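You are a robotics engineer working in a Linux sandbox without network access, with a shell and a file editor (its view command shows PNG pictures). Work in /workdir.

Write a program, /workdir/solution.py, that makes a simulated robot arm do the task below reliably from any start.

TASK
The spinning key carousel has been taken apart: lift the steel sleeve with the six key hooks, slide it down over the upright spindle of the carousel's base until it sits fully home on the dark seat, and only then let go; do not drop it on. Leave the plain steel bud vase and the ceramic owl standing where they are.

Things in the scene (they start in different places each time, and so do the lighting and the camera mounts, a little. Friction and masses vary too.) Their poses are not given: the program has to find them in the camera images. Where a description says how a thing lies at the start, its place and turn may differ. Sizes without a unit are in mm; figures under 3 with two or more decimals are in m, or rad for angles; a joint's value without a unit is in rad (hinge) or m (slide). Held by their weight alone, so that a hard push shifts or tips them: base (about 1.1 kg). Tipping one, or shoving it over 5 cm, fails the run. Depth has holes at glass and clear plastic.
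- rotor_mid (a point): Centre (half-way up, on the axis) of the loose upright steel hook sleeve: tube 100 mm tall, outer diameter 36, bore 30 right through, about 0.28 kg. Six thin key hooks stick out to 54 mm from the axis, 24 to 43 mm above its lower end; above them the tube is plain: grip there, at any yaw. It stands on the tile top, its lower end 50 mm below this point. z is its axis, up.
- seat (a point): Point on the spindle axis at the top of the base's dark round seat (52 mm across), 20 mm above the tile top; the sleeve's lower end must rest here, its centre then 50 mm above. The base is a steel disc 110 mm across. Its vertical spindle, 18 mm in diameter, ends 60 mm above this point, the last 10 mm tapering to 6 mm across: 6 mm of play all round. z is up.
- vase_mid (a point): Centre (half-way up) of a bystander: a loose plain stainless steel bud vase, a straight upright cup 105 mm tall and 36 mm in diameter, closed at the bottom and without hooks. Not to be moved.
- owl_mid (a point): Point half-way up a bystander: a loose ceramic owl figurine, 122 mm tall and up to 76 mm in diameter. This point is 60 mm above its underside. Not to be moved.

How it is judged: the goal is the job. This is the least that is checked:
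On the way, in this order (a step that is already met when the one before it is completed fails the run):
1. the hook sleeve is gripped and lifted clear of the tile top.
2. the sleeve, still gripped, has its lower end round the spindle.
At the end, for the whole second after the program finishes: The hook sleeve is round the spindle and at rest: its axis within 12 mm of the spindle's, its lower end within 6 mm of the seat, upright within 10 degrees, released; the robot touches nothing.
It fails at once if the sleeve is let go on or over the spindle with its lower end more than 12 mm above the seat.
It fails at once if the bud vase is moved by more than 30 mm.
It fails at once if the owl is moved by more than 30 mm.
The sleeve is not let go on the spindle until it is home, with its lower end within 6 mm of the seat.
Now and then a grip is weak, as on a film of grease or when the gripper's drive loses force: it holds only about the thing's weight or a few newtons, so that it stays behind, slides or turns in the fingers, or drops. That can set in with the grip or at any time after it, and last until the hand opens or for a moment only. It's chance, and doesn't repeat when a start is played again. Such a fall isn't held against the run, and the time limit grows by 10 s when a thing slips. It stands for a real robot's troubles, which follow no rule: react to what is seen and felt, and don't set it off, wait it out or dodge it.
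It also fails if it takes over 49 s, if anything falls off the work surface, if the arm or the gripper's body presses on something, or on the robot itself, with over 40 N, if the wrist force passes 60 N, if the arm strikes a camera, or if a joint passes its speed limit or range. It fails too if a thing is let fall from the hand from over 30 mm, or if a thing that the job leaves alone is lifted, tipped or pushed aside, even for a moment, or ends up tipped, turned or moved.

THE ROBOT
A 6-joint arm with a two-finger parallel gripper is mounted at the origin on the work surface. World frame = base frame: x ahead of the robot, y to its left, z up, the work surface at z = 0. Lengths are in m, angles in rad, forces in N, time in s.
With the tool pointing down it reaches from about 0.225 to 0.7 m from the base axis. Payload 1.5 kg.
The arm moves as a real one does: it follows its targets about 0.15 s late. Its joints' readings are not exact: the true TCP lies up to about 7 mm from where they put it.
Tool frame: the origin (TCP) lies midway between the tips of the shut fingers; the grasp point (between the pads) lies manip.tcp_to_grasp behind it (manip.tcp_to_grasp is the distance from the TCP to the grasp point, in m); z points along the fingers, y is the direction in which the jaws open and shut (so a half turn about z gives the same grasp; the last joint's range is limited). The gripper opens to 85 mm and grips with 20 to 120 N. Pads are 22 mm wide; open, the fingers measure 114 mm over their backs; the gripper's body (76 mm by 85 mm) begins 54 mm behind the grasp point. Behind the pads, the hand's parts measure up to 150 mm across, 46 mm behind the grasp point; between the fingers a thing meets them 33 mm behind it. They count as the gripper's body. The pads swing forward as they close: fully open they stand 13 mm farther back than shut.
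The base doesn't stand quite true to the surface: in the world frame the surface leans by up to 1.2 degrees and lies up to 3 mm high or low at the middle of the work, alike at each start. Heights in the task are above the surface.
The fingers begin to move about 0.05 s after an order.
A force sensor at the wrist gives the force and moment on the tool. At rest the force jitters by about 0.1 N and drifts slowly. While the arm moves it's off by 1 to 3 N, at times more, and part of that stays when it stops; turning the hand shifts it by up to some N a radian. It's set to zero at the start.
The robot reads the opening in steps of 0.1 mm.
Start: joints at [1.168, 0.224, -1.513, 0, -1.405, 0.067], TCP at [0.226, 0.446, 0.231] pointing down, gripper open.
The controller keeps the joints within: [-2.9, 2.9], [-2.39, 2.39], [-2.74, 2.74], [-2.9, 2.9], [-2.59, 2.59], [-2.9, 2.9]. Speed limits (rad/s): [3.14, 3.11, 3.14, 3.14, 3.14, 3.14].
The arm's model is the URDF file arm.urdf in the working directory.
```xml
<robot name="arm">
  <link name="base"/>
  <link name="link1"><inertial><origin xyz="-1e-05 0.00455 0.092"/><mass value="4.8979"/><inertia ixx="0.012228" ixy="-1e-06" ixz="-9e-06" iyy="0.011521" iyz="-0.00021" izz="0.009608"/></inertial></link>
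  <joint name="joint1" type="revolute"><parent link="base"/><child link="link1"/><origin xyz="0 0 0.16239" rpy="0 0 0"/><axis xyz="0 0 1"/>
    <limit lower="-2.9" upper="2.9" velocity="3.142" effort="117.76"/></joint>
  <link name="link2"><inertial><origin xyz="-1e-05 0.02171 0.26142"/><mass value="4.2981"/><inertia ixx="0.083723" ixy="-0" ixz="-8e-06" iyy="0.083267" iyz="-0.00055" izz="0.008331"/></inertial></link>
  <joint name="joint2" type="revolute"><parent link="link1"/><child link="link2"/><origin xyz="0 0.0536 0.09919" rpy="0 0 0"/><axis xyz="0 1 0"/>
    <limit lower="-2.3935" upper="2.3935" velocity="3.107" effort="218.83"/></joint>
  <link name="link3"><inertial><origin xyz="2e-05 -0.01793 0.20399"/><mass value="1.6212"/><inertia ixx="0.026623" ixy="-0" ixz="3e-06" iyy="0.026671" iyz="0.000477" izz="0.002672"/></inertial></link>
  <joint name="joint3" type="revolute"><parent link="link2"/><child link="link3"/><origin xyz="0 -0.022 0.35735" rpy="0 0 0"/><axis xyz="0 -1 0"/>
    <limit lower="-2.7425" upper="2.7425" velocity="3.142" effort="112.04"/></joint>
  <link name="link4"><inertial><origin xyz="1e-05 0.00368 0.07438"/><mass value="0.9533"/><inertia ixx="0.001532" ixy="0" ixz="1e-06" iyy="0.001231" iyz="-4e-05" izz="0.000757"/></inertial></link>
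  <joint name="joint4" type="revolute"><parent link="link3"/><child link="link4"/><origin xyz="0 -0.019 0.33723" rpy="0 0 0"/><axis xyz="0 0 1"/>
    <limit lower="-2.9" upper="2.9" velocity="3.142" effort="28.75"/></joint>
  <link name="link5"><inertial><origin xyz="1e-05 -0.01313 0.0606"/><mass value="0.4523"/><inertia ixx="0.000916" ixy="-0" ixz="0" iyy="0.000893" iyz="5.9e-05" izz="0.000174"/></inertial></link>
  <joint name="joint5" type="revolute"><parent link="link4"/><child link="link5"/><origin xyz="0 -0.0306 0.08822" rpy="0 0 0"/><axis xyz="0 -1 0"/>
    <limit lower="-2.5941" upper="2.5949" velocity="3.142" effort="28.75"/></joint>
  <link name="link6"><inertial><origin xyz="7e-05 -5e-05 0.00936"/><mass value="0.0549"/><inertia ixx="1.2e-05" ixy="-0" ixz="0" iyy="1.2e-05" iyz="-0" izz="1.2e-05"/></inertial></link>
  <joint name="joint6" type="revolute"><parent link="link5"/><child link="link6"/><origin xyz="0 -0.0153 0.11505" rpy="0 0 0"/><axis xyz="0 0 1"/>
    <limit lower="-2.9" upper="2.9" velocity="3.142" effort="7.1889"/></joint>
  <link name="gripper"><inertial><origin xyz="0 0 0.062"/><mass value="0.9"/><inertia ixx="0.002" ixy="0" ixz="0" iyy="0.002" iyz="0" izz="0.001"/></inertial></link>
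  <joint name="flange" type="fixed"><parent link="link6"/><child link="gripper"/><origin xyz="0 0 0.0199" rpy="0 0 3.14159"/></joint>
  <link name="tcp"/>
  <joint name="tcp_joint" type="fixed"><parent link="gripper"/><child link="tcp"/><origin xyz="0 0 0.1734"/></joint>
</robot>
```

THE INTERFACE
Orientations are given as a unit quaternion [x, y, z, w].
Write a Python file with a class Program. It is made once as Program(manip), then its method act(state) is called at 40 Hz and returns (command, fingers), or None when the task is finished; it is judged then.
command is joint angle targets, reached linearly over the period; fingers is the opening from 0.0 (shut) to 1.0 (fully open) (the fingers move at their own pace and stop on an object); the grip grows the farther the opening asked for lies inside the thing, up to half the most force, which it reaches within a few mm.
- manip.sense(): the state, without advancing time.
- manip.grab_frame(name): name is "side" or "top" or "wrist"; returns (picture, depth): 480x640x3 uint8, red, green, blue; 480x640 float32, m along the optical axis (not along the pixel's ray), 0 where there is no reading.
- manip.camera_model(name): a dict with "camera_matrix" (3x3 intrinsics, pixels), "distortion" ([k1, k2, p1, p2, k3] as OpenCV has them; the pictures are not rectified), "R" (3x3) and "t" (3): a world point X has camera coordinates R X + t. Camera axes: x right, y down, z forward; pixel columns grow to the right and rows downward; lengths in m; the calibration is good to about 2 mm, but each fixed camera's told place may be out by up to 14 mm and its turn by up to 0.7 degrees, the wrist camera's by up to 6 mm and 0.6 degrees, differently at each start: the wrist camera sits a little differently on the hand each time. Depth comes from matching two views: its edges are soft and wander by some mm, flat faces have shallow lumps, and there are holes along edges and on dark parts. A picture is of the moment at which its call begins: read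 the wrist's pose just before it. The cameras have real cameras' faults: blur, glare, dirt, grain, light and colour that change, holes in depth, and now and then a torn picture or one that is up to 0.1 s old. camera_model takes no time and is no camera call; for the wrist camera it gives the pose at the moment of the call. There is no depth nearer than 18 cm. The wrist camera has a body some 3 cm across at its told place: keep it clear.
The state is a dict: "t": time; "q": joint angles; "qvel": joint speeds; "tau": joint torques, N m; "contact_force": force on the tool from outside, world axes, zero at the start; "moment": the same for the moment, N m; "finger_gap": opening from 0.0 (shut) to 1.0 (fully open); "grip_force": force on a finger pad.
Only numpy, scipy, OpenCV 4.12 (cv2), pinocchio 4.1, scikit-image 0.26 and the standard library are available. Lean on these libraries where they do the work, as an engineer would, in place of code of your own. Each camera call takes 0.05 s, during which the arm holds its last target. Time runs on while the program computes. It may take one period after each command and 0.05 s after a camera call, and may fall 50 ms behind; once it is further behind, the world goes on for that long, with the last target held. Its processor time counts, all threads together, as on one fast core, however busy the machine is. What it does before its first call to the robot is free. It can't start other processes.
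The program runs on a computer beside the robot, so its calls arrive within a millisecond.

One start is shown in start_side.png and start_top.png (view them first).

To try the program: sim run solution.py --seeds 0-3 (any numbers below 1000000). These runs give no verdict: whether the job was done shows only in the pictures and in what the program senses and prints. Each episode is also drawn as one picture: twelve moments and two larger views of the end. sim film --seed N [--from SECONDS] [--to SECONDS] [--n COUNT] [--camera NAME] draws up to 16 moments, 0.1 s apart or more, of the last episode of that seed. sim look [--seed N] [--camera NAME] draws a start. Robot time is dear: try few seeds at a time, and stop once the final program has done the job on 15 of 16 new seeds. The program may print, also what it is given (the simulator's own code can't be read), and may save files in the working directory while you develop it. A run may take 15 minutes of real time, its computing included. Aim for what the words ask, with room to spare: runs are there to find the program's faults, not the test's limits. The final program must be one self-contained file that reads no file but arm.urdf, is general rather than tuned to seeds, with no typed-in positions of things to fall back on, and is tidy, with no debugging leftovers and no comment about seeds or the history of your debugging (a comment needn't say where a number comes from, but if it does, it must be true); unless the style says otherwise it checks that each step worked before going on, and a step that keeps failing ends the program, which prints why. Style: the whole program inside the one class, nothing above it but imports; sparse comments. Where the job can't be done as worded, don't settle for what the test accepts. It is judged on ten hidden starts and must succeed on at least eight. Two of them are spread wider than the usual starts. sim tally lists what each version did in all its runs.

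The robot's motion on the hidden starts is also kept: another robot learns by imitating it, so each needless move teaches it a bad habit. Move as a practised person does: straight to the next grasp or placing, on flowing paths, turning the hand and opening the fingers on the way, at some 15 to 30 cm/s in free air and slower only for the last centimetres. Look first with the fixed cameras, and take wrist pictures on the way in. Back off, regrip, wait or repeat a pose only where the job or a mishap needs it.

View /workdir/start_side.png

View /workdir/start_top.png

```bash
cd /workdir; ls -la; sim --help; sim run --help; sim look --help; sim film --help; nproc; python3 -c "import matplotlib; print(matplotlib.__version__)"
```

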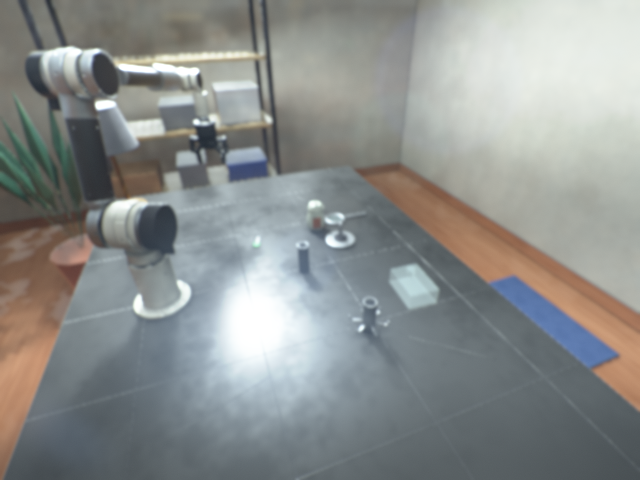

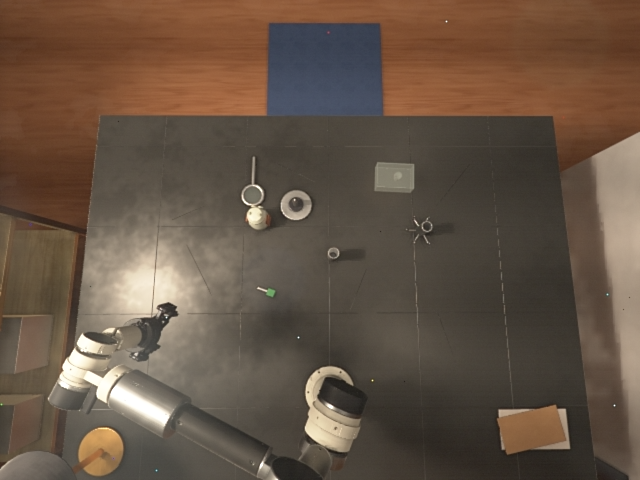

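```text
total 640
drwxr-xr-x  3 agent agent   4096 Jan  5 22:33 .
drwxr-xr-x 23 root  root    4096 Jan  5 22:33 ..
-rw-r--r--  1 agent agent   3036 Jan  1  1970 arm.urdf
drwxr-xr-x  2 agent agent   4096 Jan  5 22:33 pics
-rw-r--r--  1 agent agent 314156 Jan  1  1970 start_side.png
-rw-r--r--  1 agent agent 323365 Jan  1  1970 start_top.png
usage: sim [-h] {run,look,film,tally} ...

positional arguments:
  {run,look,film,tally}

options:
  -h, --help            show this help message and exit
usage: sim run [-h] [--seeds SEEDS] [--film] program

positional arguments:
  program

options:
  -h, --help     show this help message and exit
  --seeds SEEDS
  --film
usage: sim look [-h] [--seed SEED] [--camera CAMERA]

options:
  -h, --help       show this help message and exit
  --seed SEED
  --camera CAMERA
usage: sim film [-h] [--seed SEED] [--from START] [--to STOP] [--n N]
                [--camera CAMERA]

options:
  -h, --help       show this help message and exit
  --seed SEED
  --from START
  --to STOP
  --n N
  --camera CAMERA
4
Traceback (most recent call last):
  File "<string>", line 1, in <module>
    import matplotlib; print(matplotlib.__version__)
    ^^^^^^^^^^^^^^^^^
ModuleNotFoundError: No module named 'matplotlib'
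```

```bash
cd /workdir; mkdir -p d; cat > cap.py <<'E'
import numpy as np, pickle, os
class Program:
    def __init__(s, m): s.m=m
    def act(s, st):
        m=s.m; D={'st':st,'g':m.tcp_to_grasp}
        for n in ['top','side','wrist']:
            D[n]=[(m.camera_model(n),)+tuple(m.grab_frame(n)) for _ in range(3 if n!='wrist' else 1)]
        k='%.5f'%D['top'][0][0]['t'][0]
        pickle.dump(D,open(f'd/cap_{k}.pkl','wb')); print(k, st, m.tcp_to_grasp, m.sense()['t'])
        for n in ['top','side','wrist']: print(n,D[n][0][0])
        return None
E
sim run cap.py --seeds 0-5 | cut -c1-220 | head -150; ls d pics
```

```text
seed 0: ran (1.65 s)
  peaks (forces smoothed over 0.04 s; joint_speed as a share of its limit): {'wrist_N': 0.02, 'joint_speed': 0.0}
  printed:
    0.01522 {'t': 0.0, 'q': array([ 1.16757791e+00,  2.24345174e-01, -1.51384537e+00,  1.14641333e-04,
           -1.40460226e+00,  6.65577944e-02]), 'qvel': array([ 4.34184458e-04, -6.91734007e-05, -6.18856919e-04, -1.50157096e-04,
           -3.19082967e-05, -1.24654831e-05]), 'tau': array([ 1.38413616e-01, -1.79305936e+01,  1.70386519e+01, -5.92832470e-01,
            3.63780185e-03,  1.44277042e-02]), 'contact_force': array([0., 0., 0.]), 'moment': array([-4.05021894e-05, -5.69878744e-04,  3.44725579e-04]), 'grip_force': 0.0, 'finger_gap': 0.999718969555035} 0.0187 0.35
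    top {'camera_matrix': array([[351.73333333,   0.        , 324.14      ],
           [  0.        , 351.73333333, 235.19333333],
           [  0.        ,   0.        ,   1.        ]]), 'distortion': array([0., 0., 0., 0., 0.]), 'R': array([[-0.01300033, -0.99975415,  0.01796205],
           [-0.98224709,  0.00940656, -0.18735573],
           [ 0.18714071, -0.02007886, -0.98212789]]), 't': array([0.0152234 , 0.54112017, 1.11678736])}
    side {'camera_matrix': array([[334.85714286,   0.        , 323.78571429],
           [  0.        , 334.85714286, 239.5       ],
           [  0.        ,   0.        ,   1.        ]]), 'distortion': array([-0.0212,  0.    ,  0.    ,  0.    ,  0.    ]), 'R': array([[ 0.94490658, -0.32722023,  0.00885862],
           [-0.17358163, -0.52382487, -0.83395259],
           [ 0.27752653,  0.7864696 , -0.55176498]]), 't': array([-0.49918638,  0.15648732,  1.02149313])}
    wrist {'camera_matrix': array([[387.35,   0.  , 329.25],
           [  0.  , 386.82, 243.15],
           [  0.  ,   0.  ,   1.  ]]), 'distortion': array([-0.05678,  0.06827, -0.00022,  0.00083, -0.02181]), 'R': array([[ 8.91647191e-01, -4.52730878e-01,  1.95297366e-04],
           [-4.27472460e-01, -8.41758858e-01,  3.29710967e-01],
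           [-1.49105942e-01, -2.94069342e-01, -9.44081903e-01]]), 't': array([-0.01115659,  0.4286582 ,  0.54507794])}
seed 1: ran (1.65 s)
  peaks (forces smoothed over 0.04 s; joint_speed as a share of its limit): {'wrist_N': 0.02, 'joint_speed': 0.0}
  printed:
    0.04374 {'t': 0.0, 'q': array([ 1.16759749e+00,  2.24363109e-01, -1.51387266e+00,  9.51609113e-05,
           -1.40459674e+00,  6.66095597e-02]), 'qvel': array([-8.31711320e-05,  2.95526209e-04, -5.08513890e-04,  1.30074689e-04,
            1.40773082e-03,  6.40318463e-04]), 'tau': array([  0.14620384, -17.97770099,  17.05643189,  -0.5874975 ,
             0.04333504,   0.03351162]), 'contact_force': array([0., 0., 0.]), 'moment': array([0.00660522, 0.00440323, 0.00248892]), 'grip_force': 0.0, 'finger_gap': 0.999718969555035} 0.0187 0.35
    top {'camera_matrix': array([[351.73333333,   0.        , 324.14      ],
           [  0.        , 351.73333333, 235.19333333],
           [  0.        ,   0.        ,   1.        ]]), 'distortion': array([0., 0., 0., 0., 0.]), 'R': array([[-0.01952967, -0.99978522,  0.00693606],
           [-0.98041302,  0.01779048, -0.19614742],
           [ 0.19598189, -0.01063089, -0.98054989]]), 't': array([0.04373997, 0.52647373, 1.13139457])}
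    side {'camera_matrix': array([[334.85714286,   0.        , 323.78571429],
           [  0.        , 334.85714286, 239.5       ],
           [  0.        ,   0.        ,   1.        ]]), 'distortion': array([-0.0212,  0.    ,  0.    ,  0.    ,  0.    ]), 'R': array([[ 0.93716617, -0.34844711, -0.01744085],
           [-0.21055322, -0.52501803, -0.82463532],
           [ 0.27818504,  0.77649255, -0.56539579]]), 't': array([-0.4926428 ,  0.17654798,  1.01999777])}
    wrist {'camera_matrix': array([[387.35,   0.  , 329.25],
           [  0.  , 386.82, 243.15],
           [  0.  ,   0.  ,   1.  ]]), 'distortion': array([-0.05678,  0.06827, -0.00022,  0.00083, -0.02181]), 'R': array([[ 8.91647191e-01, -4.52730878e-01,  1.95297366e-04],
           [-4.27472460e-01, -8.41758858e-01,  3.29710967e-01],
           [-1.49105942e-01, -2.94069342e-01, -9.44081903e-01]]), 't': array([-0.01115681,  0.42865923,  0.54507387])}
seed 2: ran (1.65 s)
  peaks (forces smoothed over 0.04 s; joint_speed as a share of its limit): {'wrist_N': 0.02, 'joint_speed': 0.0}
  printed:
    0.00325 {'t': 0.0, 'q': array([ 1.16762383e+00,  2.24363779e-01, -1.51386008e+00,  1.12816318e-04,
           -1.40461803e+00,  6.66252606e-02]), 'qvel': array([-0.00017647, -0.00017157,  0.0006061 ,  0.00043114,  0.00104522,
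           -0.00056258]), 'tau': array([ 1.38542669e-01, -1.80093671e+01,  1.70372480e+01, -5.93548623e-01,
            6.89747732e-03, -2.58190520e-02]), 'contact_force': array([0., 0., 0.]), 'moment': array([-0.0001014 ,  0.00095959,  0.00072362]), 'grip_force': 0.0, 'finger_gap': 0.999718969555035} 0.0187 0.35
    top {'camera_matrix': array([[351.73333333,   0.        , 324.14      ],
           [  0.        , 351.73333333, 235.19333333],
           [  0.        ,   0.        ,   1.        ]]), 'distortion': array([0., 0., 0., 0., 0.]), 'R': array([[ 0.01298051, -0.99900311,  0.04271164],
           [-0.98078071, -0.02103703, -0.19397586],
           [ 0.19468102, -0.03937285, -0.98007606]]), 't': array([0.00324725, 0.54681781, 1.14326317])}
    side {'camera_matrix': array([[334.85714286,   0.        , 323.78571429],
           [  0.        , 334.85714286, 239.5       ],
           [  0.        ,   0.        ,   1.        ]]), 'distortion': array([-0.0212,  0.    ,  0.    ,  0.    ,  0.    ]), 'R': array([[ 0.93838935, -0.3448685 ,  0.02216199],
           [-0.18184975, -0.54731221, -0.8169333 ],
           [ 0.29386409,  0.76257135, -0.5763062 ]]), 't': array([-0.51390579,  0.1690387 ,  1.01895592])}
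    wrist {'camera_matrix': array([[387.35,   0.  , 329.25],
           [  0.  , 386.82, 243.15],
           [  0.  ,   0.  ,   1.  ]]), 'distortion': array([-0.05678,  0.06827, -0.00022,  0.00083, -0.02181]), 'R': array([[ 8.91647191e-01, -4.52730878e-01,  1.95297366e-04],
           [-4.27472460e-01, -8.41758858e-01,  3.29710967e-01],
           [-1.49105942e-01, -2.94069342e-01, -9.44081903e-01]]), 't': array([-0.01115852,  0.42866515,  0.54507114])}
seed 3: ran (1.65 s)
  peaks (forces smoothed over 0.04 s; joint_speed as a share of its limit): {'wrist_N': 0.02, 'joint_speed': 0.0}
  printed:
    0.01756 {'t': 0.0, 'q': array([ 1.16760485e+00,  2.24360258e-01, -1.51387962e+00,  1.10592254e-04,
           -1.40457040e+00,  6.65992477e-02]), 'qvel': array([-0.00029967,  0.00053744,  0.00021222,  0.00058007,  0.00044411,
           -0.00038689]), 'tau': array([ 1.08475585e-01, -1.80625694e+01,  1.70291548e+01, -5.53245575e-01,
            2.38495670e-02, -5.09355907e-03]), 'contact_force': array([0., 0., 0.]), 'moment': array([-0.00519992,  0.00081445,  0.00396403]), 'grip_force': 0.0, 'finger_gap': 0.999718969555035} 0.0187 0.35
    top {'camera_matrix': array([[351.73333333,   0.        , 324.14      ],
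           [  0.        , 351.73333333, 235.19333333],
           [  0.        ,   0.        ,   1.        ]]), 'distortion': array([0., 0., 0., 0., 0.]), 'R': array([[ 0.02342312, -0.99961495,  0.01487664],
           [-0.98662348, -0.02551487, -0.16100655],
           [ 0.16132413, -0.01090637, -0.98684121]]), 't': array([0.01756441, 0.51992987, 1.15772402])}
    side {'camera_matrix': array([[334.85714286,   0.        , 323.78571429],
           [  0.        , 334.85714286, 239.5       ],
           [  0.        ,   0.        ,   1.        ]]), 'distortion': array([-0.0212,  0.    ,  0.    ,  0.    ,  0.    ]), 'R': array([[ 0.93869031, -0.34404079,  0.0222809 ],
           [-0.17547744, -0.53240723, -0.82810036],
           [ 0.29676282,  0.77341999, -0.5601369 ]]), 't': array([-0.49194692,  0.16163446,  0.99552222])}
    wrist {'camera_matrix': array([[387.35,   0.  , 329.25],
           [  0.  , 386.82, 243.15],
           [  0.  ,   0.  ,   1.  ]]), 'distortion': array([-0.05678,  0.06827, -0.00022,  0.00083, -0.02181]), 'R': array([[ 8.91647191e-01, -4.52730878e-01,  1.95297366e-04],
           [-4.27472460e-01, -8.41758858e-01,  3.29710967e-01],
           [-1.49105942e-01, -2.94069342e-01, -9.44081903e-01]]), 't': array([-0.01115726,  0.42866054,  0.54507578])}
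seed 4: ran (1.65 s)
  peaks (forces smoothed over 0.04 s; joint_speed as a share of its limit): {'wrist_N': 0.02, 'joint_speed': 0.0}
  printed:
    -0.01781 {'t': 0.0, 'q': array([ 1.16760210e+00,  2.24363933e-01, -1.51386560e+00,  1.26284708e-04,
           -1.40459265e+00,  6.65979137e-02]), 'qvel': array([-2.16948134e-05,  3.40803049e-04, -8.24492433e-05, -1.72733841e-04,
            2.46600134e-04,  1.65496183e-04]), 'tau': array([  0.13227768, -18.03724018,  17.02899393,  -0.57930258,
            -0.02522969,  -0.01960022]), 'contact_force': array([0., 0., 0.]), 'moment': array([ 0.00092243, -0.00172524,  0.00807329]), 'grip_force': 0.0, 'finger_gap': 0.999718969555035} 0.0187 0.35
    top {'camera_matrix': array([[351.73333333,   0.        , 324.14      ],
           [  0.        , 351.73333333, 235.19333333],
           [  0.        ,   0.        ,   1.        ]]), 'distortion': array([0., 0., 0., 0., 0.]), 'R': array([[ 0.08969747, -0.99578717,  0.01903378],
           [-0.97635784, -0.09168898, -0.19575109],
           [ 0.19667161, -0.00102541, -0.98046888]]), 't': array([-0.01781371,  0.5312271 ,  1.13023889])}
    side {'camera_matrix': array([[334.85714286,   0.        , 323.78571429],
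           [  0.        , 334.85714286, 239.5       ],
           [  0.        ,   0.        ,   1.        ]]), 'distortion': array([-0.0212,  0.    ,  0.    ,  0.    ,  0.    ]), 'R': array([[ 0.95780813, -0.28739464,  0.0028107 ],
           [-0.1602828 , -0.54224536, -0.82479052],
           [ 0.23856447,  0.78954056, -0.56543143]]), 't': array([-0.48151088,  0.14982914,  1.06833466])}
    wrist {'camera_matrix': array([[387.35,   0.  , 329.25],
           [  0.  , 386.82, 243.15],
           [  0.  ,   0.  ,   1.  ]]), 'distortion': array([-0.05678,  0.06827, -0.00022,  0.00083, -0.02181]), 'R': array([[ 8.91647191e-01, -4.52730878e-01,  1.95297366e-04],
           [-4.27472460e-01, -8.41758858e-01,  3.29710967e-01],
           [-1.49105942e-01, -2.94069342e-01, -9.44081903e-01]]), 't': array([-0.01115627,  0.42865755,  0.54507312])}
seed 5: ran (1.65 s)
  peaks (forces smoothed over 0.04 s; joint_speed as a share of its limit): {'wrist_N': 0.02, 'joint_speed': 0.0}
  printed:
    0.02198 {'t': 0.0, 'q': array([ 1.16760632e+00,  2.24343181e-01, -1.51387069e+00,  8.07473915e-05,
           -1.40458894e+00,  6.65733229e-02]), 'qvel': array([ 2.63362705e-04,  9.53213061e-04, -2.34389236e-04, -5.06528105e-04,
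            8.22479815e-04, -2.42284412e-05]), 'tau': array([ 1.35831065e-01, -1.81030811e+01,  1.69930121e+01, -5.62744958e-01,
           -3.48714741e-02,  1.67829318e-02]), 'contact_force': array([0., 0., 0.]), 'moment': array([-0.00776966, -0.00273268, -0.00066286]), 'grip_force': 0.0, 'finger_gap': 0.999718969555035} 0.0187 0.35
    top {'camera_matrix': array([[351.73333333,   0.        , 324.14      ],
           [  0.        , 351.73333333, 235.19333333],
           [  0.        ,   0.        ,   1.        ]]), 'distortion': array([0., 0., 0., 0., 0.]), 'R': array([[-0.0214583 , -0.99921408,  0.03332809],
           [-0.98253424,  0.01491343, -0.18548328],
           [ 0.18484047, -0.03672615, -0.98208207]]), 't': array([0.02198333, 0.52615898, 1.12544857])}
    side {'camera_matrix': array([[334.85714286,   0.        , 323.78571429],
           [  0.        , 334.85714286, 239.5       ],
           [  0.        ,   0.        ,   1.        ]]), 'distortion': array([-0.0212,  0.    ,  0.    ,  0.    ,  0.    ]), 'R': array([[ 0.93628707, -0.35095584, -0.0140182 ],
           [-0.20289614, -0.50784977, -0.8372107 ],
           [ 0.28670485,  0.7867138 , -0.54670076]]), 't': array([-0.47828664,  0.20078559,  1.02836515])}
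    wrist {'camera_matrix': array([[387.35,   0.  , 329.25],
           [  0.  , 386.82, 243.15],
           [  0.  ,   0.  ,   1.  ]]), 'distortion': array([-0.05678,  0.06827, -0.00022,  0.00083, -0.02181]), 'R': array([[ 8.91647191e-01, -4.52730878e-01,  1.95297366e-04],
           [-4.27472460e-01, -8.41758858e-01,  3.29710967e-01],
           [-1.49105942e-01, -2.94069342e-01, -9.44081903e-01]]), 't': array([-0.01115846,  0.4286647 ,  0.54507377])}
6 run
d:
cap_-0.01781.pkl
cap_0.00325.pkl
cap_0.01522.pkl
cap_0.01756.pkl
cap_0.02198.pkl
cap_0.04374.pkl

pics:
```

```bash
cd /workdir; i=0; for k in 0.01522 0.04374 0.00325 0.01756 -0.01781 0.02198; do mv d/cap_$k.pkl d/c$i.pkl; i=$((i+1)); done
cat > u.py <<'E'
import numpy as np, cv2, pickle
def cloud(c,d):
    v,u=np.mgrid[:480,:640]
    n=cv2.undistortPoints(np.stack([u,v],-1).reshape(-1,1,2).astype(np.float32),c['camera_matrix'],c['distortion']).reshape(480,640,2)
    P=np.dstack([n*d[...,None],d]); return (P-c['t'])@c['R']
def plane(P,d):
    m=(d>0)&(abs(P[...,2])<.05)&(P[...,0]>.15)&(P[...,0]<.75)&(abs(P[...,1])<.5)
    Q=P[m]; A=np.c_[Q[:,:2],np.ones(len(Q))]; w=np.ones(len(Q),bool)
    for th in (.02,.01,.006,.004):
        p=np.linalg.lstsq(A[w],Q[w,2],rcond=None)[0]; r=Q[:,2]-A@p; w=abs(r)<th
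    return p,r[w].std()
def col(h,d,lo=-.01,hi=.13):
    im=cv2.applyColorMap(np.clip((h-lo)/(hi-lo)*255,0,255).astype(np.uint8),cv2.COLORMAP_TURBO); im[d==0]=0; return im
E
cat > v.py <<'E'
from u import *
for n,box in (('top',(120,340,170,490)),('side',(170,390,200,520))):
  rows=[]
  for i in range(6):
    D=pickle.load(open(f'd/c{i}.pkl','rb')); c,im,d=D[n][0]
    P=cloud(c,d); p,s=plane(P,d); print(n,i,p,s,-c['R'].T@c['t'])
    h=P[...,2]-P[...,:2]@p[:2]-p[2]
    a,b,e,f=box
    rows.append(cv2.resize(np.hstack([im[a:b,e:f,::-1],col(h,d)[a:b,e:f]]),None,fx=2.5,fy=2.5,interpolation=cv2.INTER_NEAREST))
  cv2.imwrite(f'pics/{n}A.png',np.vstack(rows[:3]));cv2.imwrite(f'pics/{n}B.png',np.vstack(rows[3:]))
c,im,d=D['wrist'][0];P=cloud(c,d)
cv2.imwrite('pics/w.png',np.hstack([im[...,::-1],col(P[...,2],d,-.02,.02)]));print(-c['R'].T@c['t'])
E
python3 v.py
```

View /workdir/pics/topA.png

View /workdir/pics/topB.png

View /workdir/pics/sideA.png

View /workdir/pics/w.png

```text
top 0 [-0.00063642 -0.0147575   0.00588184] 0.0021267037591013067 [0.32271524 0.0325534  1.19793654]
top 1 [-0.00100211 -0.00680725 -0.00733065] 0.0021327109080353304 [0.29528308 0.04639209 1.2123519 ]
top 2 [ 0.0071266  -0.01372962 -0.00347076] 0.0021272272345590404 [0.31369458 0.05976096 1.22641562]
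top 3 [ 0.00019855 -0.0247338   0.0018608 ] 0.0021345586348315466 [0.32579479 0.04345016 1.22594058]
top 4 [-0.00163111 -0.0157211  -0.01121204] 0.00213004506704433 [0.29797968 0.03212797 1.2124914 ]
top 5 [ 0.00133696 -0.01609797 -0.01038751] 0.0021413994601816744 [0.3094125  0.05545261 1.20214389]
side 0 [-0.00919563 -0.01103949 -0.0044003 ] 0.0018547481336572639 [ 0.21535638 -0.88474523  0.69854925]
side 1 [-0.00233804 -0.01868778 -0.0132952 ] 0.0018589577837830019 [ 0.2151128  -0.87098976  0.71369804]
side 2 [ 0.01151026 -0.01102539 -0.00746224] 0.0018769865054785858 [ 0.21354881 -0.86173956  0.73671313]
side 3 [ 0.00514568 -0.02729808 -0.01502674] 0.0018493977323447133 [ 0.19471503 -0.85315124  0.70243931]
side 4 [-0.00388659 -0.01027463 -0.00206693] 0.0018947234462244086 [ 0.23034338 -0.90063303  0.72900104]
side 5 [ 0.00506383 -0.0108755   0.00476251] 0.0019178949749600104 [ 0.19371495 -0.87491763  0.72360314]
[0.2744655  0.51607001 0.37326101]
```

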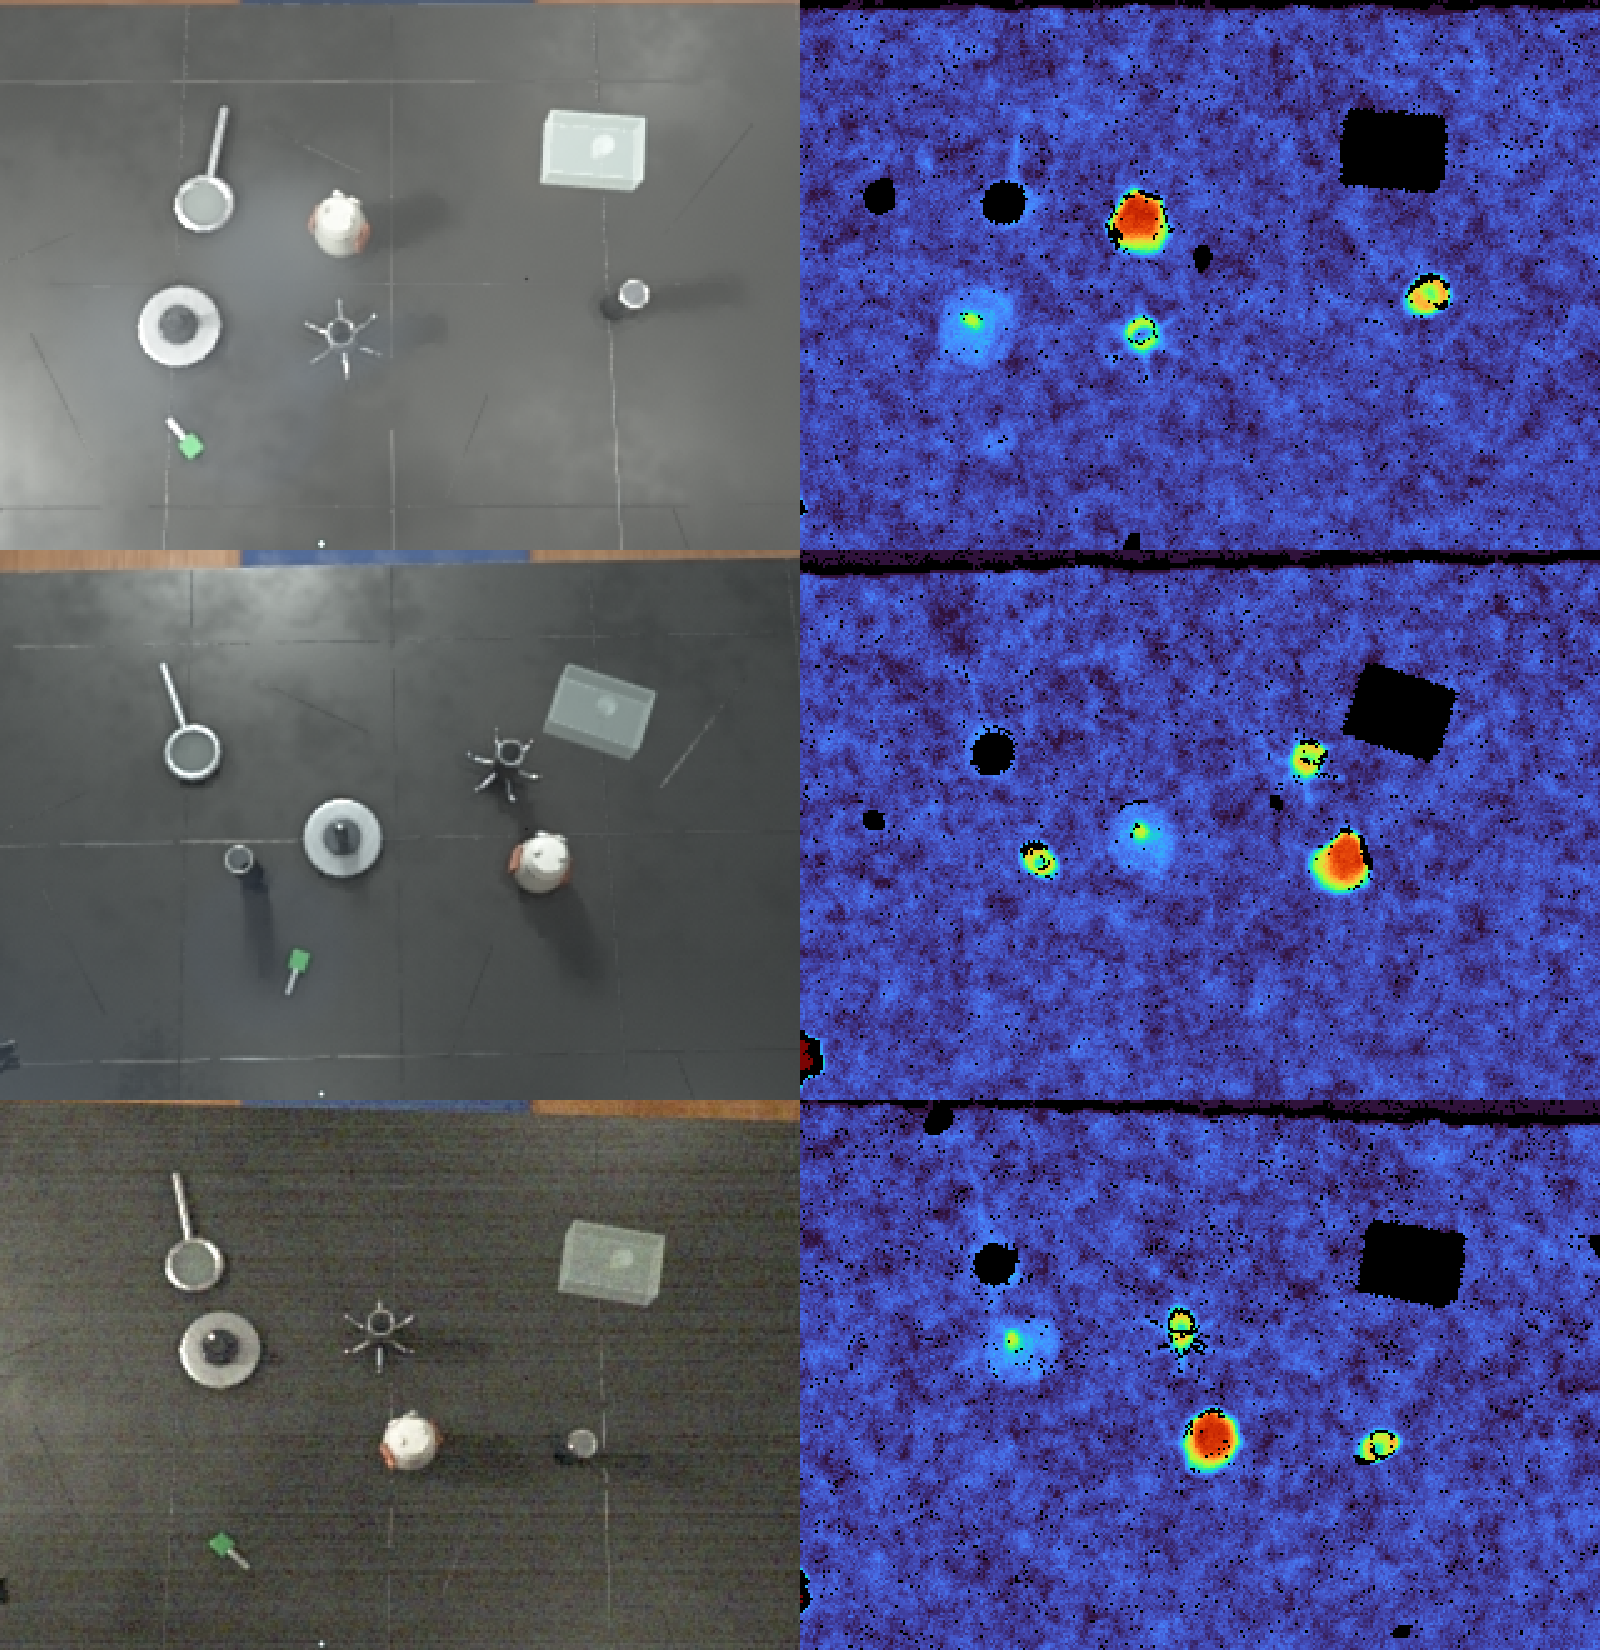

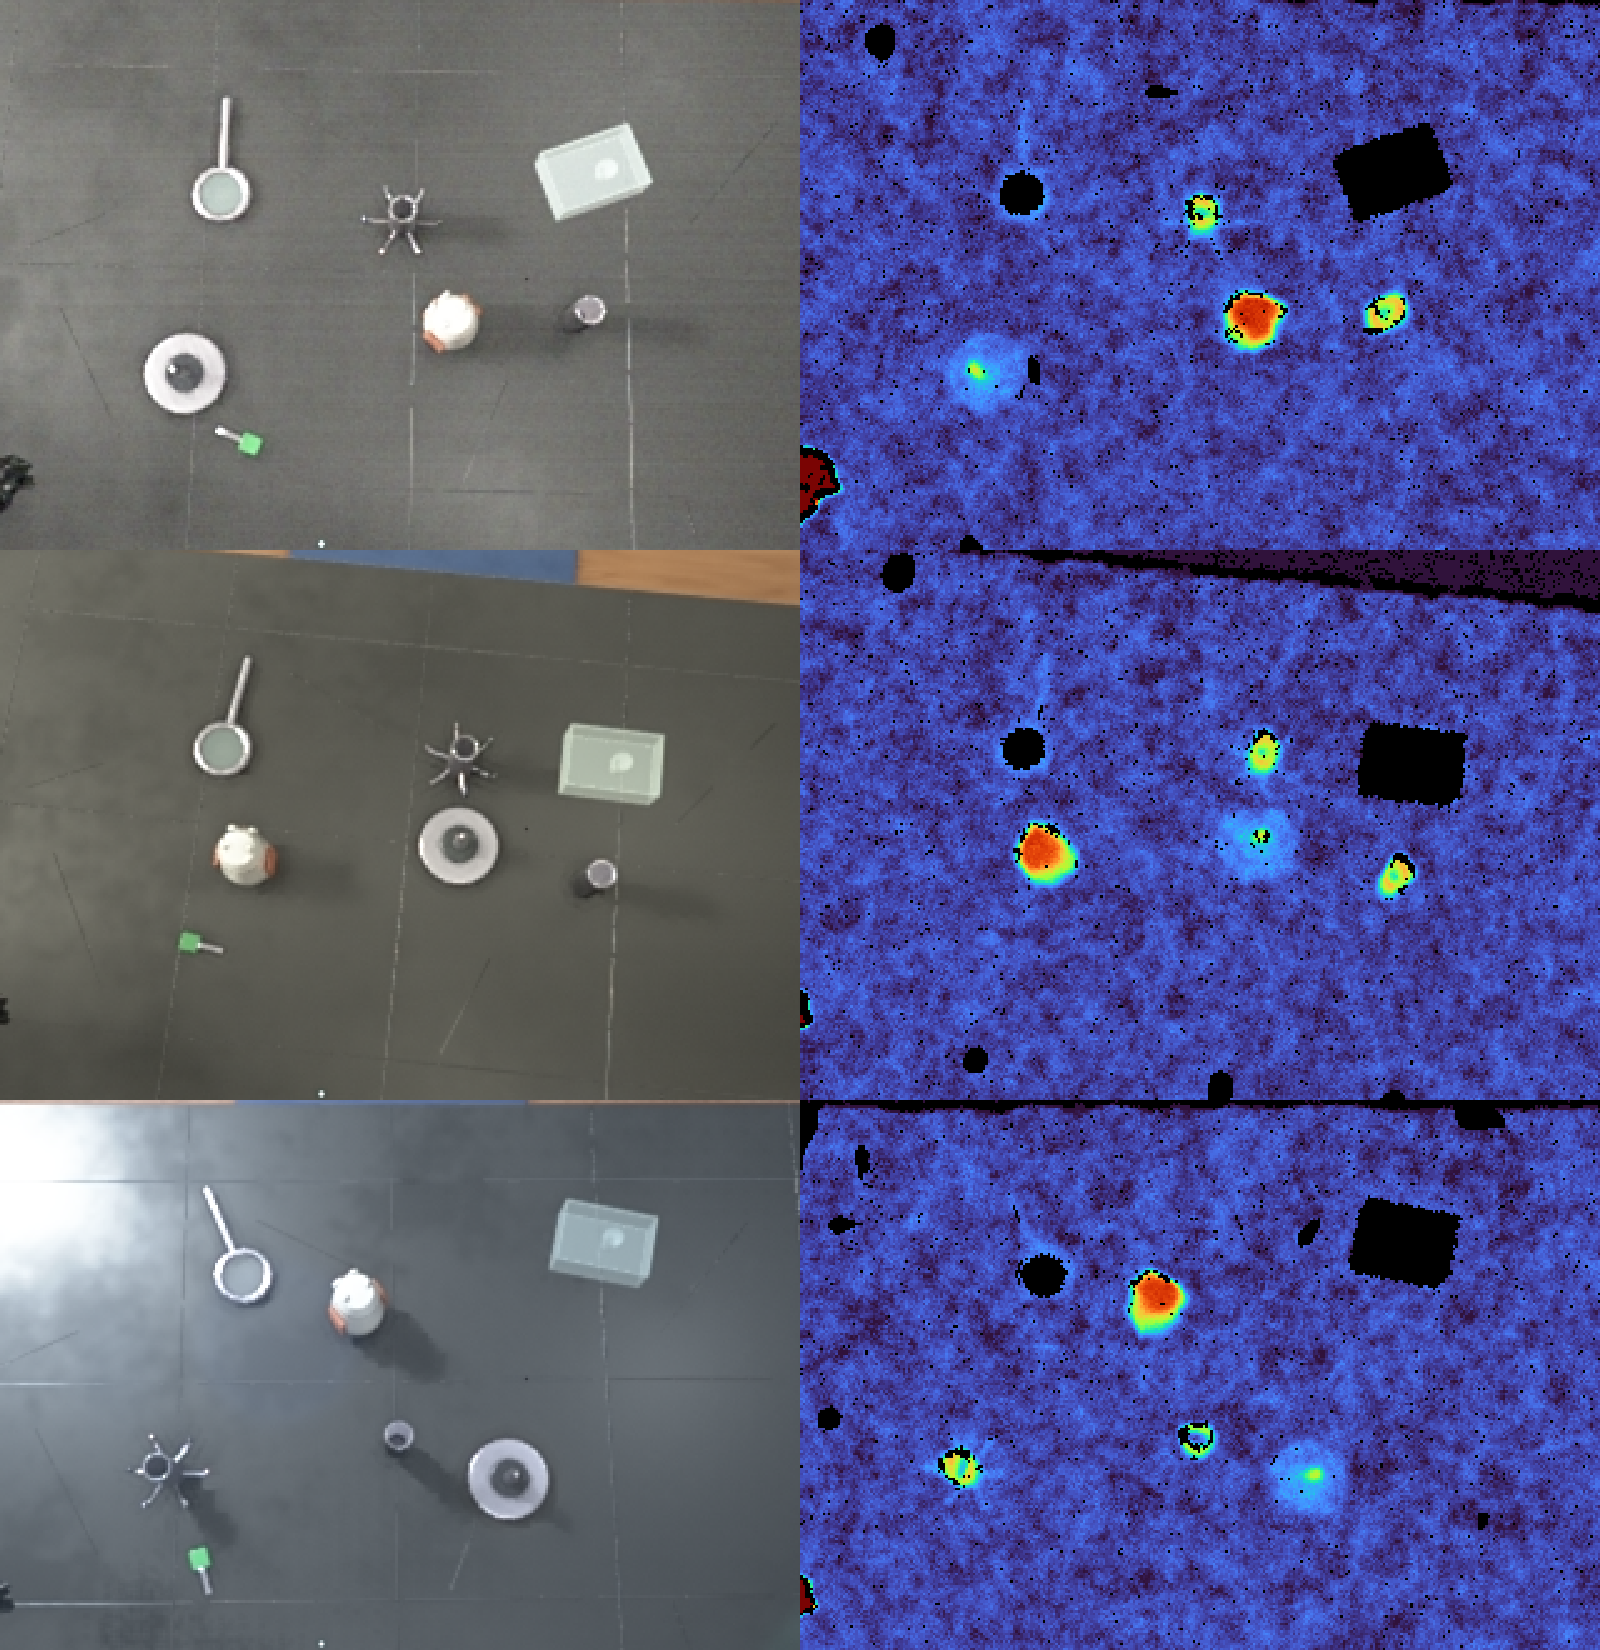

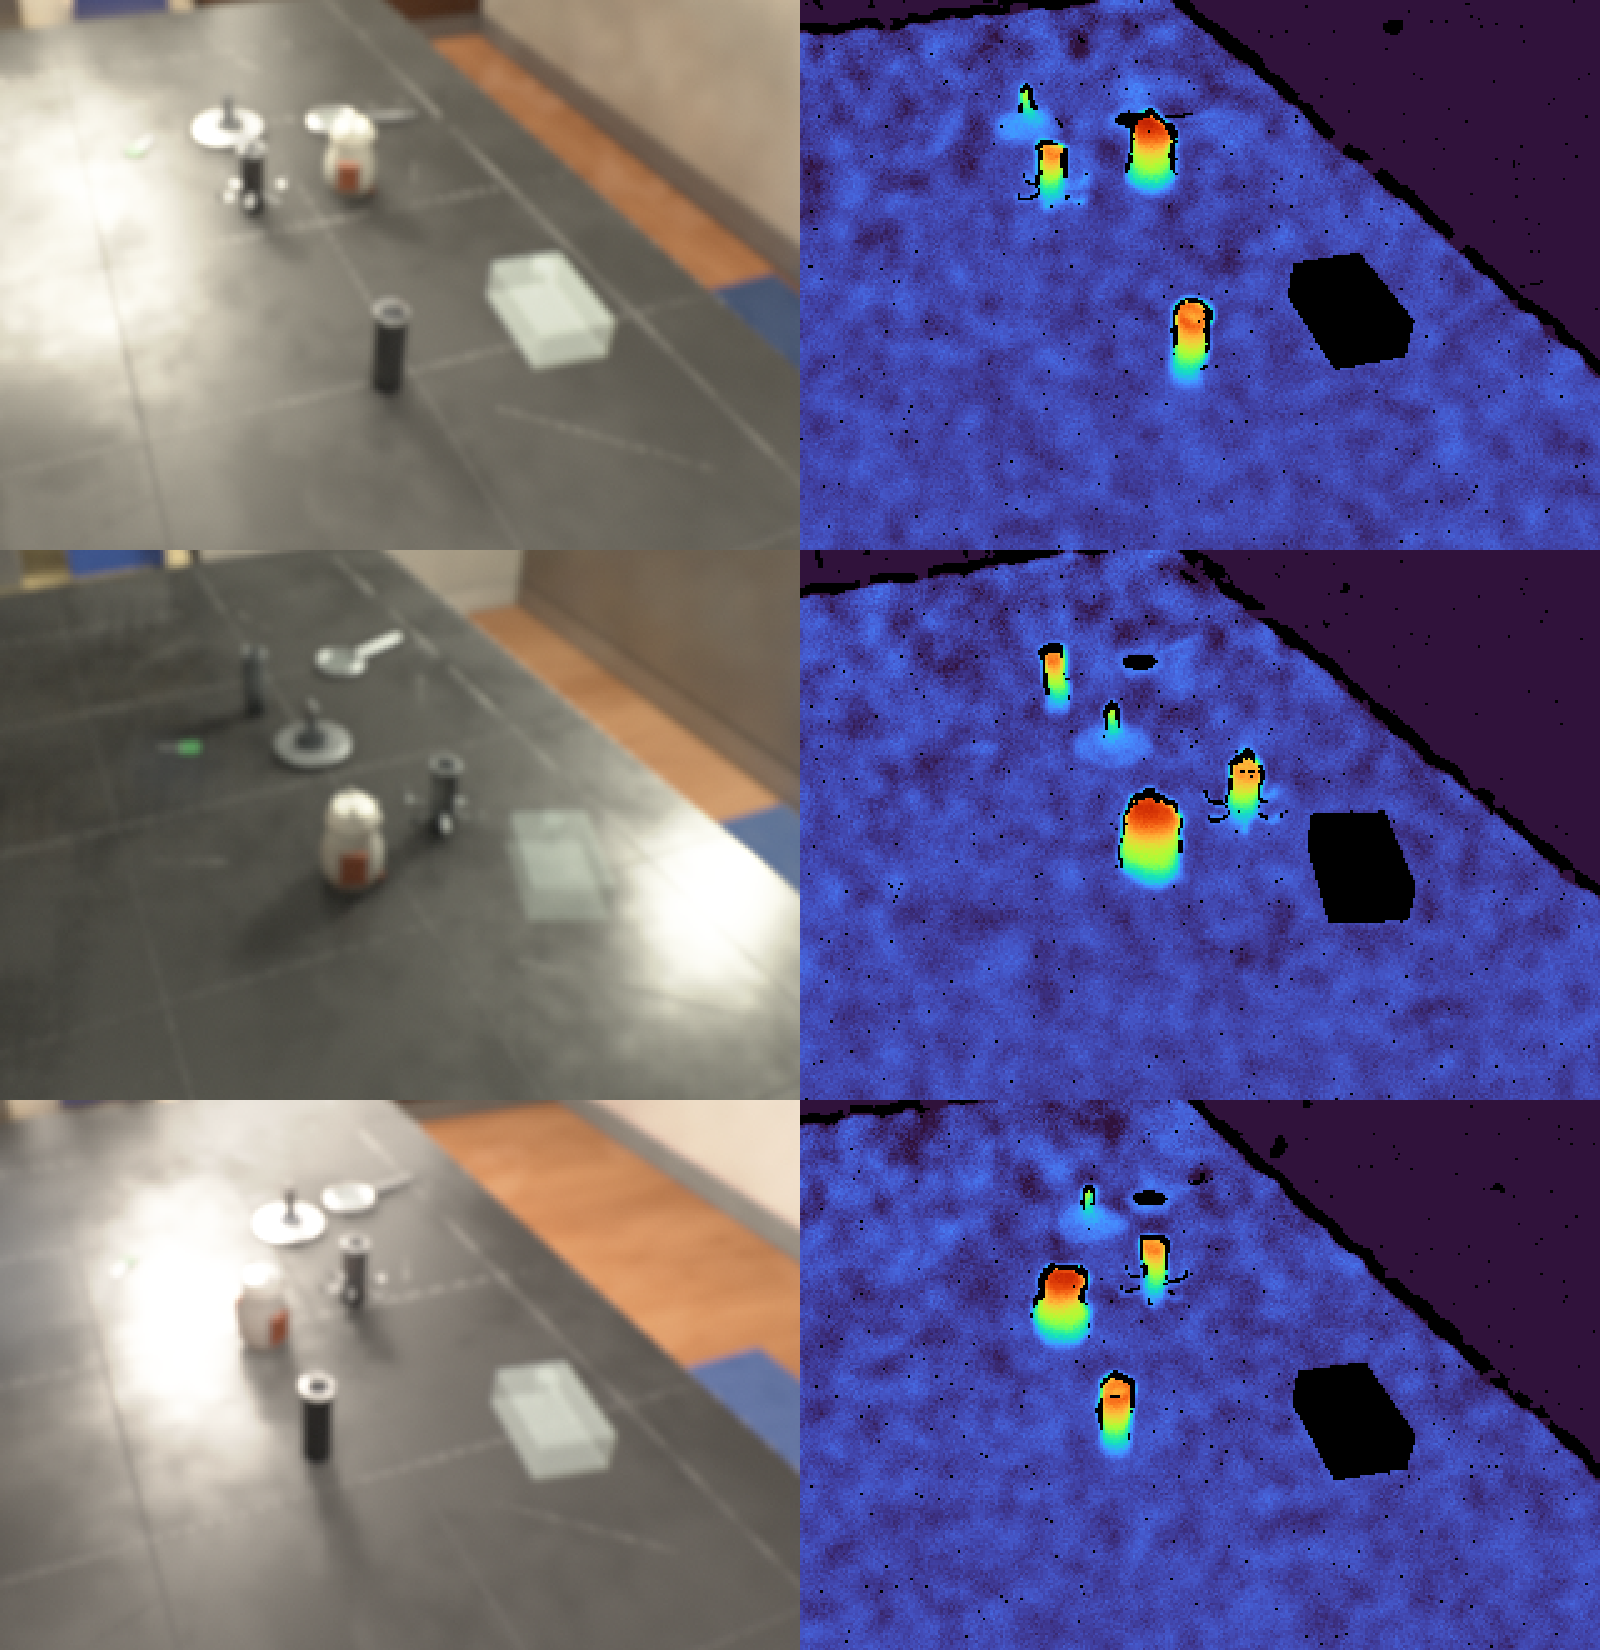

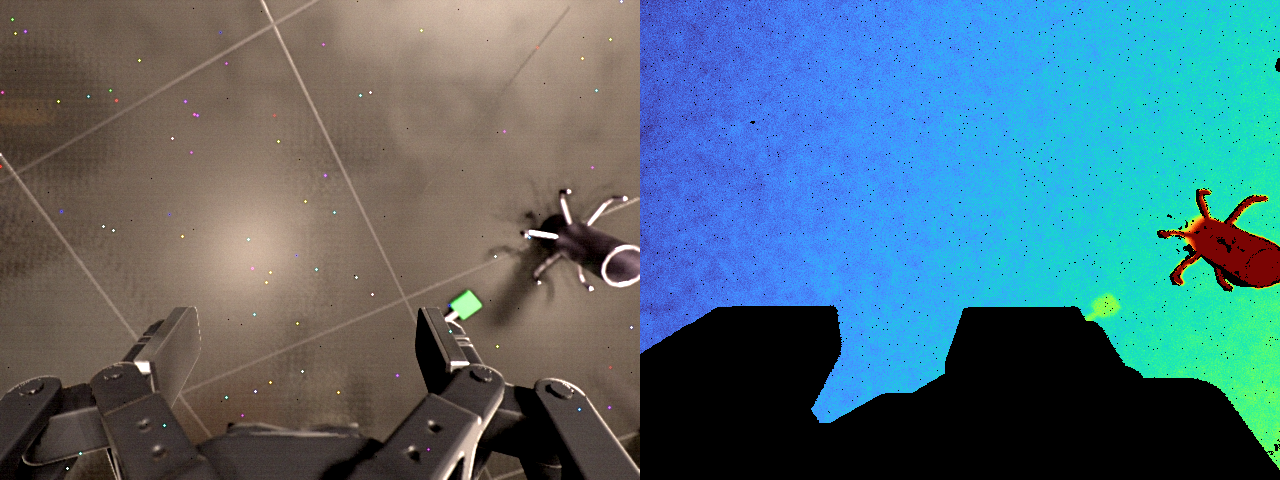

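```bash
cd /workdir; cat > v2.py <<'E'
from u import *
from scipy import ndimage as ni
import pinocchio as pin
m=pin.buildModelFromUrdf('arm.urdf');dd=m.createData()
np.set_printoptions(precision=4,suppress=True)
def proj(c,X): return cv2.projectPoints(X.reshape(-1,3),cv2.Rodrigues(c['R'])[0],c['t'],c['camera_matrix'],c['distortion'])[0].reshape(X.shape[:-1]+(2,))
for i in range(6):
    D=pickle.load(open(f'd/c{i}.pkl','rb'))
    if i==0:
        pin.framesForwardKinematics(m,dd,D['st']['q']);T=dd.oMf[m.getFrameId('tcp')];c=D['wrist'][0][0]
        print(T,T.actInv(-c['R'].T@c['t']),T.rotation.T@c['R'].T)
    for n in ('top','side'):
        c,im,d=D[n][0]; d2=D[n][1][2]
        ok=(d>0)&(d2>0); k=np.ones((5,5))
        print(i,n,'framediff',np.median(abs(d-d2)[ok]),ni.binary_opening((d==0)&(d2>0),k).sum())
        P=cloud(c,d);p,s=plane(P,d);h=P[...,2]-P[...,:2]@p[:2]-p[2]
        r=np.hypot(P[...,0],P[...,1])
        M=(d>0)&(h>.035)&(h<.15)&(r>.18)&(r<.8)&(P[...,0]>0)
        Q=P[M];H=h[M];ij=((Q[:,:2]+[0,.8])/.005).astype(int);G=np.zeros((161,321));np.add.at(G,tuple(ij.T),1)
        L,N=ni.label(ni.binary_dilation(G>0,iterations=2));l=L[tuple(ij.T)]
        for j in range(1,N+1):
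            q=Q[l==j];hh=H[l==j]
            if len(q)<6: continue
            top=np.percentile(hh,95);ce=np.median(q[hh>.6*top,:2],0)
            rr=np.linalg.norm(P[...,:2]-ce,axis=-1);an=(d>0)&(rr>.03)&(rr<.048)
            sc=0
            if n=='top':
                g=np.log(cv2.cvtColor(im,cv2.COLOR_RGB2GRAY).astype(np.float32)+10);a=np.arange(72)*np.pi/36;R=np.linspace(.028,.05,6)
                for dx in np.arange(-3,4)*.003:
                  for dy in np.arange(-3,4)*.003:
                    X=np.stack([ce[0]+dx+R[:,None]*np.cos(a),ce[1]+dy+R[:,None]*np.sin(a),np.zeros((6,72))+.032+p@[*ce,1]],-1)
                    uv=proj(c,X).astype(np.float32);v=cv2.remap(g,uv,None,1).mean(0);F=abs(np.fft.rfft(v))/72
                    sc=max(sc,F[6]+F[12]+F[18])
            print('   ',ce,len(q),'top %.3f spread %.3f ring %.4f hooks %.3f'%(top,np.percentile(np.linalg.norm(q[:,:2]-ce,axis=1),80),np.median(h[an]),sc))
E
python3 v2.py
```

```text
  R =
    0.452701     0.891662 -0.000574912
    0.891662    -0.452701  -0.00105954
 -0.00120502  -3.2971e-05    -0.999999
  p = 0.226251  0.44559 0.230734
 [ 0.0845  0.0111 -0.1426] [[-0.     -0.9445 -0.3286]
 [ 1.     -0.0001  0.0002]
 [-0.0002 -0.3286  0.9445]]
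0 top framediff 0.0037608147 891
    [0.1003 0.5941] 18 top 0.094 spread 0.058 ring -0.0002 hooks 0.024
    [0.2334 0.5143] 6 top 0.104 spread 0.031 ring 0.0025 hooks 0.046
    [0.4846 0.0675] 96 top 0.068 spread 0.021 ring 0.0024 hooks 0.119
    [0.5015 0.2895] 42 top 0.067 spread 0.011 ring 0.0128 hooks 0.011
    [ 0.5226 -0.303 ] 161 top 0.086 spread 0.019 ring -0.0001 hooks 0.021
    [0.6205 0.0702] 401 top 0.116 spread 0.031 ring 0.0060 hooks 0.019
0 side framediff 0.003224194 85
    [0.0413 0.4323] 13 top 0.114 spread 0.080 ring -0.0006 hooks 0.000
    [0.462  0.0636] 150 top 0.093 spread 0.019 ring 0.0032 hooks 0.000
    [0.4857 0.3059] 27 top 0.062 spread 0.022 ring 0.0154 hooks 0.000
    [ 0.5097 -0.3104] 293 top 0.099 spread 0.020 ring 0.0007 hooks 0.000
    [0.6071 0.0565] 358 top 0.113 spread 0.025 ring 0.0012 hooks 0.000
1 top framediff 0.0039601326 882
    [0.0277 0.5389] 6 top 0.058 spread 0.018 ring -0.0025 hooks 0.013
    [0.0927 0.6132] 19 top 0.120 spread 0.036 ring -0.0023 hooks 0.014
    [0.128  0.6886] 6 top 0.064 spread 0.010 ring 0.0001 hooks 0.067
    [0.2881 0.5542] 7 top 0.075 spread 0.010 ring 0.0016 hooks 0.022
    [ 0.4846 -0.1682] 389 top 0.110 spread 0.030 ring 0.0046 hooks 0.036
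    [0.5018 0.2301] 94 top 0.078 spread 0.018 ring 0.0007 hooks 0.022
    [0.5376 0.0947] 40 top 0.069 spread 0.011 ring 0.0112 hooks 0.017
    [ 0.6398 -0.1318] 123 top 0.082 spread 0.022 ring 0.0041 hooks 0.197
1 side framediff 0.0032424927 25
    [ 0.4963 -0.2137] 614 top 0.111 spread 0.027 ring 0.0006 hooks 0.000
    [0.5078 0.1956] 132 top 0.095 spread 0.023 ring -0.0022 hooks 0.000
    [0.5549 0.0732] 27 top 0.064 spread 0.008 ring 0.0099 hooks 0.000
    [ 0.6442 -0.1643] 208 top 0.090 spread 0.020 ring 0.0012 hooks 0.000
2 top framediff 0.0039600134 2347
    [0.1126 0.5875] 8 top 0.054 spread 0.028 ring -0.0000 hooks 0.067
    [0.15   0.6508] 22 top 0.127 spread 0.051 ring 0.0067 hooks 0.111
    [0.231  0.6712] 7 top 0.118 spread 0.037 ring 0.0010 hooks 0.105
    [0.258  0.6286] 6 top 0.042 spread 0.008 ring 0.0002 hooks 0.107
    [ 0.4731 -0.0175] 387 top 0.116 spread 0.032 ring 0.0178 hooks 0.029
    [ 0.4733 -0.2473] 116 top 0.082 spread 0.022 ring 0.0010 hooks 0.037
    [0.6087 0.2509] 45 top 0.068 spread 0.012 ring 0.0122 hooks 0.018
    [0.6331 0.0219] 92 top 0.081 spread 0.024 ring 0.0040 hooks 0.194
2 side framediff 0.0034304261 30
    [ 0.4687 -0.0283] 439 top 0.113 spread 0.025 ring 0.0018 hooks 0.000
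    [ 0.4652 -0.2397] 261 top 0.098 spread 0.023 ring 0.0004 hooks 0.000
    [0.6048 0.2664] 18 top 0.061 spread 0.014 ring 0.0117 hooks 0.000
    [0.6206 0.0275] 151 top 0.094 spread 0.021 ring -0.0011 hooks 0.000
3 top framediff 0.003945589 1322
    [0.1062 0.6236] 6 top 0.132 spread 0.019 ring 0.0006 hooks 0.077
    [0.1197 0.6503] 7 top 0.113 spread 0.033 ring 0.0022 hooks 0.082
    [0.2311 0.4859] 10 top 0.127 spread 0.021 ring 0.5276 hooks 0.058
    [0.2493 0.5524] 12 top 0.136 spread 0.048 ring 0.0063 hooks 0.072
    [0.4003 0.3064] 40 top 0.072 spread 0.011 ring 0.0112 hooks 0.016
    [ 0.4751 -0.0555] 376 top 0.116 spread 0.032 ring 0.0189 hooks 0.028
    [ 0.4892 -0.2375] 153 top 0.083 spread 0.025 ring 0.0004 hooks 0.017
    [0.6196 0.0098] 109 top 0.079 spread 0.019 ring 0.0024 hooks 0.147
3 side framediff 0.0031909347 306
    [0.4081 0.3223] 28 top 0.055 spread 0.012 ring 0.0122 hooks 0.000
    [ 0.476  -0.0606] 502 top 0.112 spread 0.027 ring 0.0028 hooks 0.000
    [ 0.4897 -0.2265] 242 top 0.096 spread 0.020 ring 0.0011 hooks 0.000
    [0.5234 0.0472] 8 top 0.063 spread 0.032 ring -0.0005 hooks 0.000
    [0.6192 0.0166] 150 top 0.091 spread 0.019 ring 0.0005 hooks 0.000
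4 top framediff 0.0039635897 4226
    [0.2338 0.515 ] 11 top 0.105 spread 0.033 ring 0.0018 hooks 0.072
    [0.4898 0.2175] 391 top 0.111 spread 0.031 ring 0.0103 hooks 0.028
    [ 0.5043 -0.2518] 119 top 0.082 spread 0.019 ring 0.0014 hooks 0.019
    [ 0.5447 -0.0681] 22 top 0.071 spread 0.010 ring 0.0133 hooks 0.012
    [ 0.6614 -0.0642] 131 top 0.077 spread 0.020 ring 0.0036 hooks 0.166
4 side framediff 0.0032817125 160
    [0.4878 0.1947] 293 top 0.107 spread 0.026 ring 0.0005 hooks 0.000
    [ 0.5057 -0.2607] 272 top 0.098 spread 0.021 ring 0.0006 hooks 0.000
    [ 0.545  -0.0744] 39 top 0.070 spread 0.010 ring 0.0129 hooks 0.000
    [ 0.6575 -0.0729] 172 top 0.092 spread 0.020 ring 0.0017 hooks 0.000
5 top framediff 0.0039079785 874
    [0.1166 0.636 ] 21 top 0.116 spread 0.056 ring 0.0005 hooks 0.071
    [0.1509 0.5341] 11 top 0.111 spread 0.045 ring 0.0046 hooks 0.027
    [0.2925 0.5331] 13 top 0.075 spread 0.035 ring 0.0013 hooks 0.045
    [ 0.409  -0.1537] 37 top 0.064 spread 0.010 ring 0.0121 hooks 0.010
    [0.4245 0.3123] 117 top 0.079 spread 0.021 ring 0.0044 hooks 0.130
    [ 0.4531 -0.0051] 60 top 0.062 spread 0.021 ring 0.0004 hooks 0.014
    [0.641  0.0514] 374 top 0.111 spread 0.031 ring 0.0058 hooks 0.021
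5 side framediff 0.0032753348 44
    [0.0512 0.2118] 10 top 0.107 spread 0.028 ring 0.0142 hooks 0.000
    [ 0.404  -0.1574] 49 top 0.063 spread 0.013 ring 0.0114 hooks 0.000
    [0.4162 0.2918] 110 top 0.094 spread 0.016 ring 0.0007 hooks 0.000
    [ 0.4526 -0.0099] 206 top 0.094 spread 0.022 ring -0.0017 hooks 0.000
    [0.6321 0.0343] 408 top 0.112 spread 0.029 ring 0.0036 hooks 0.000
```

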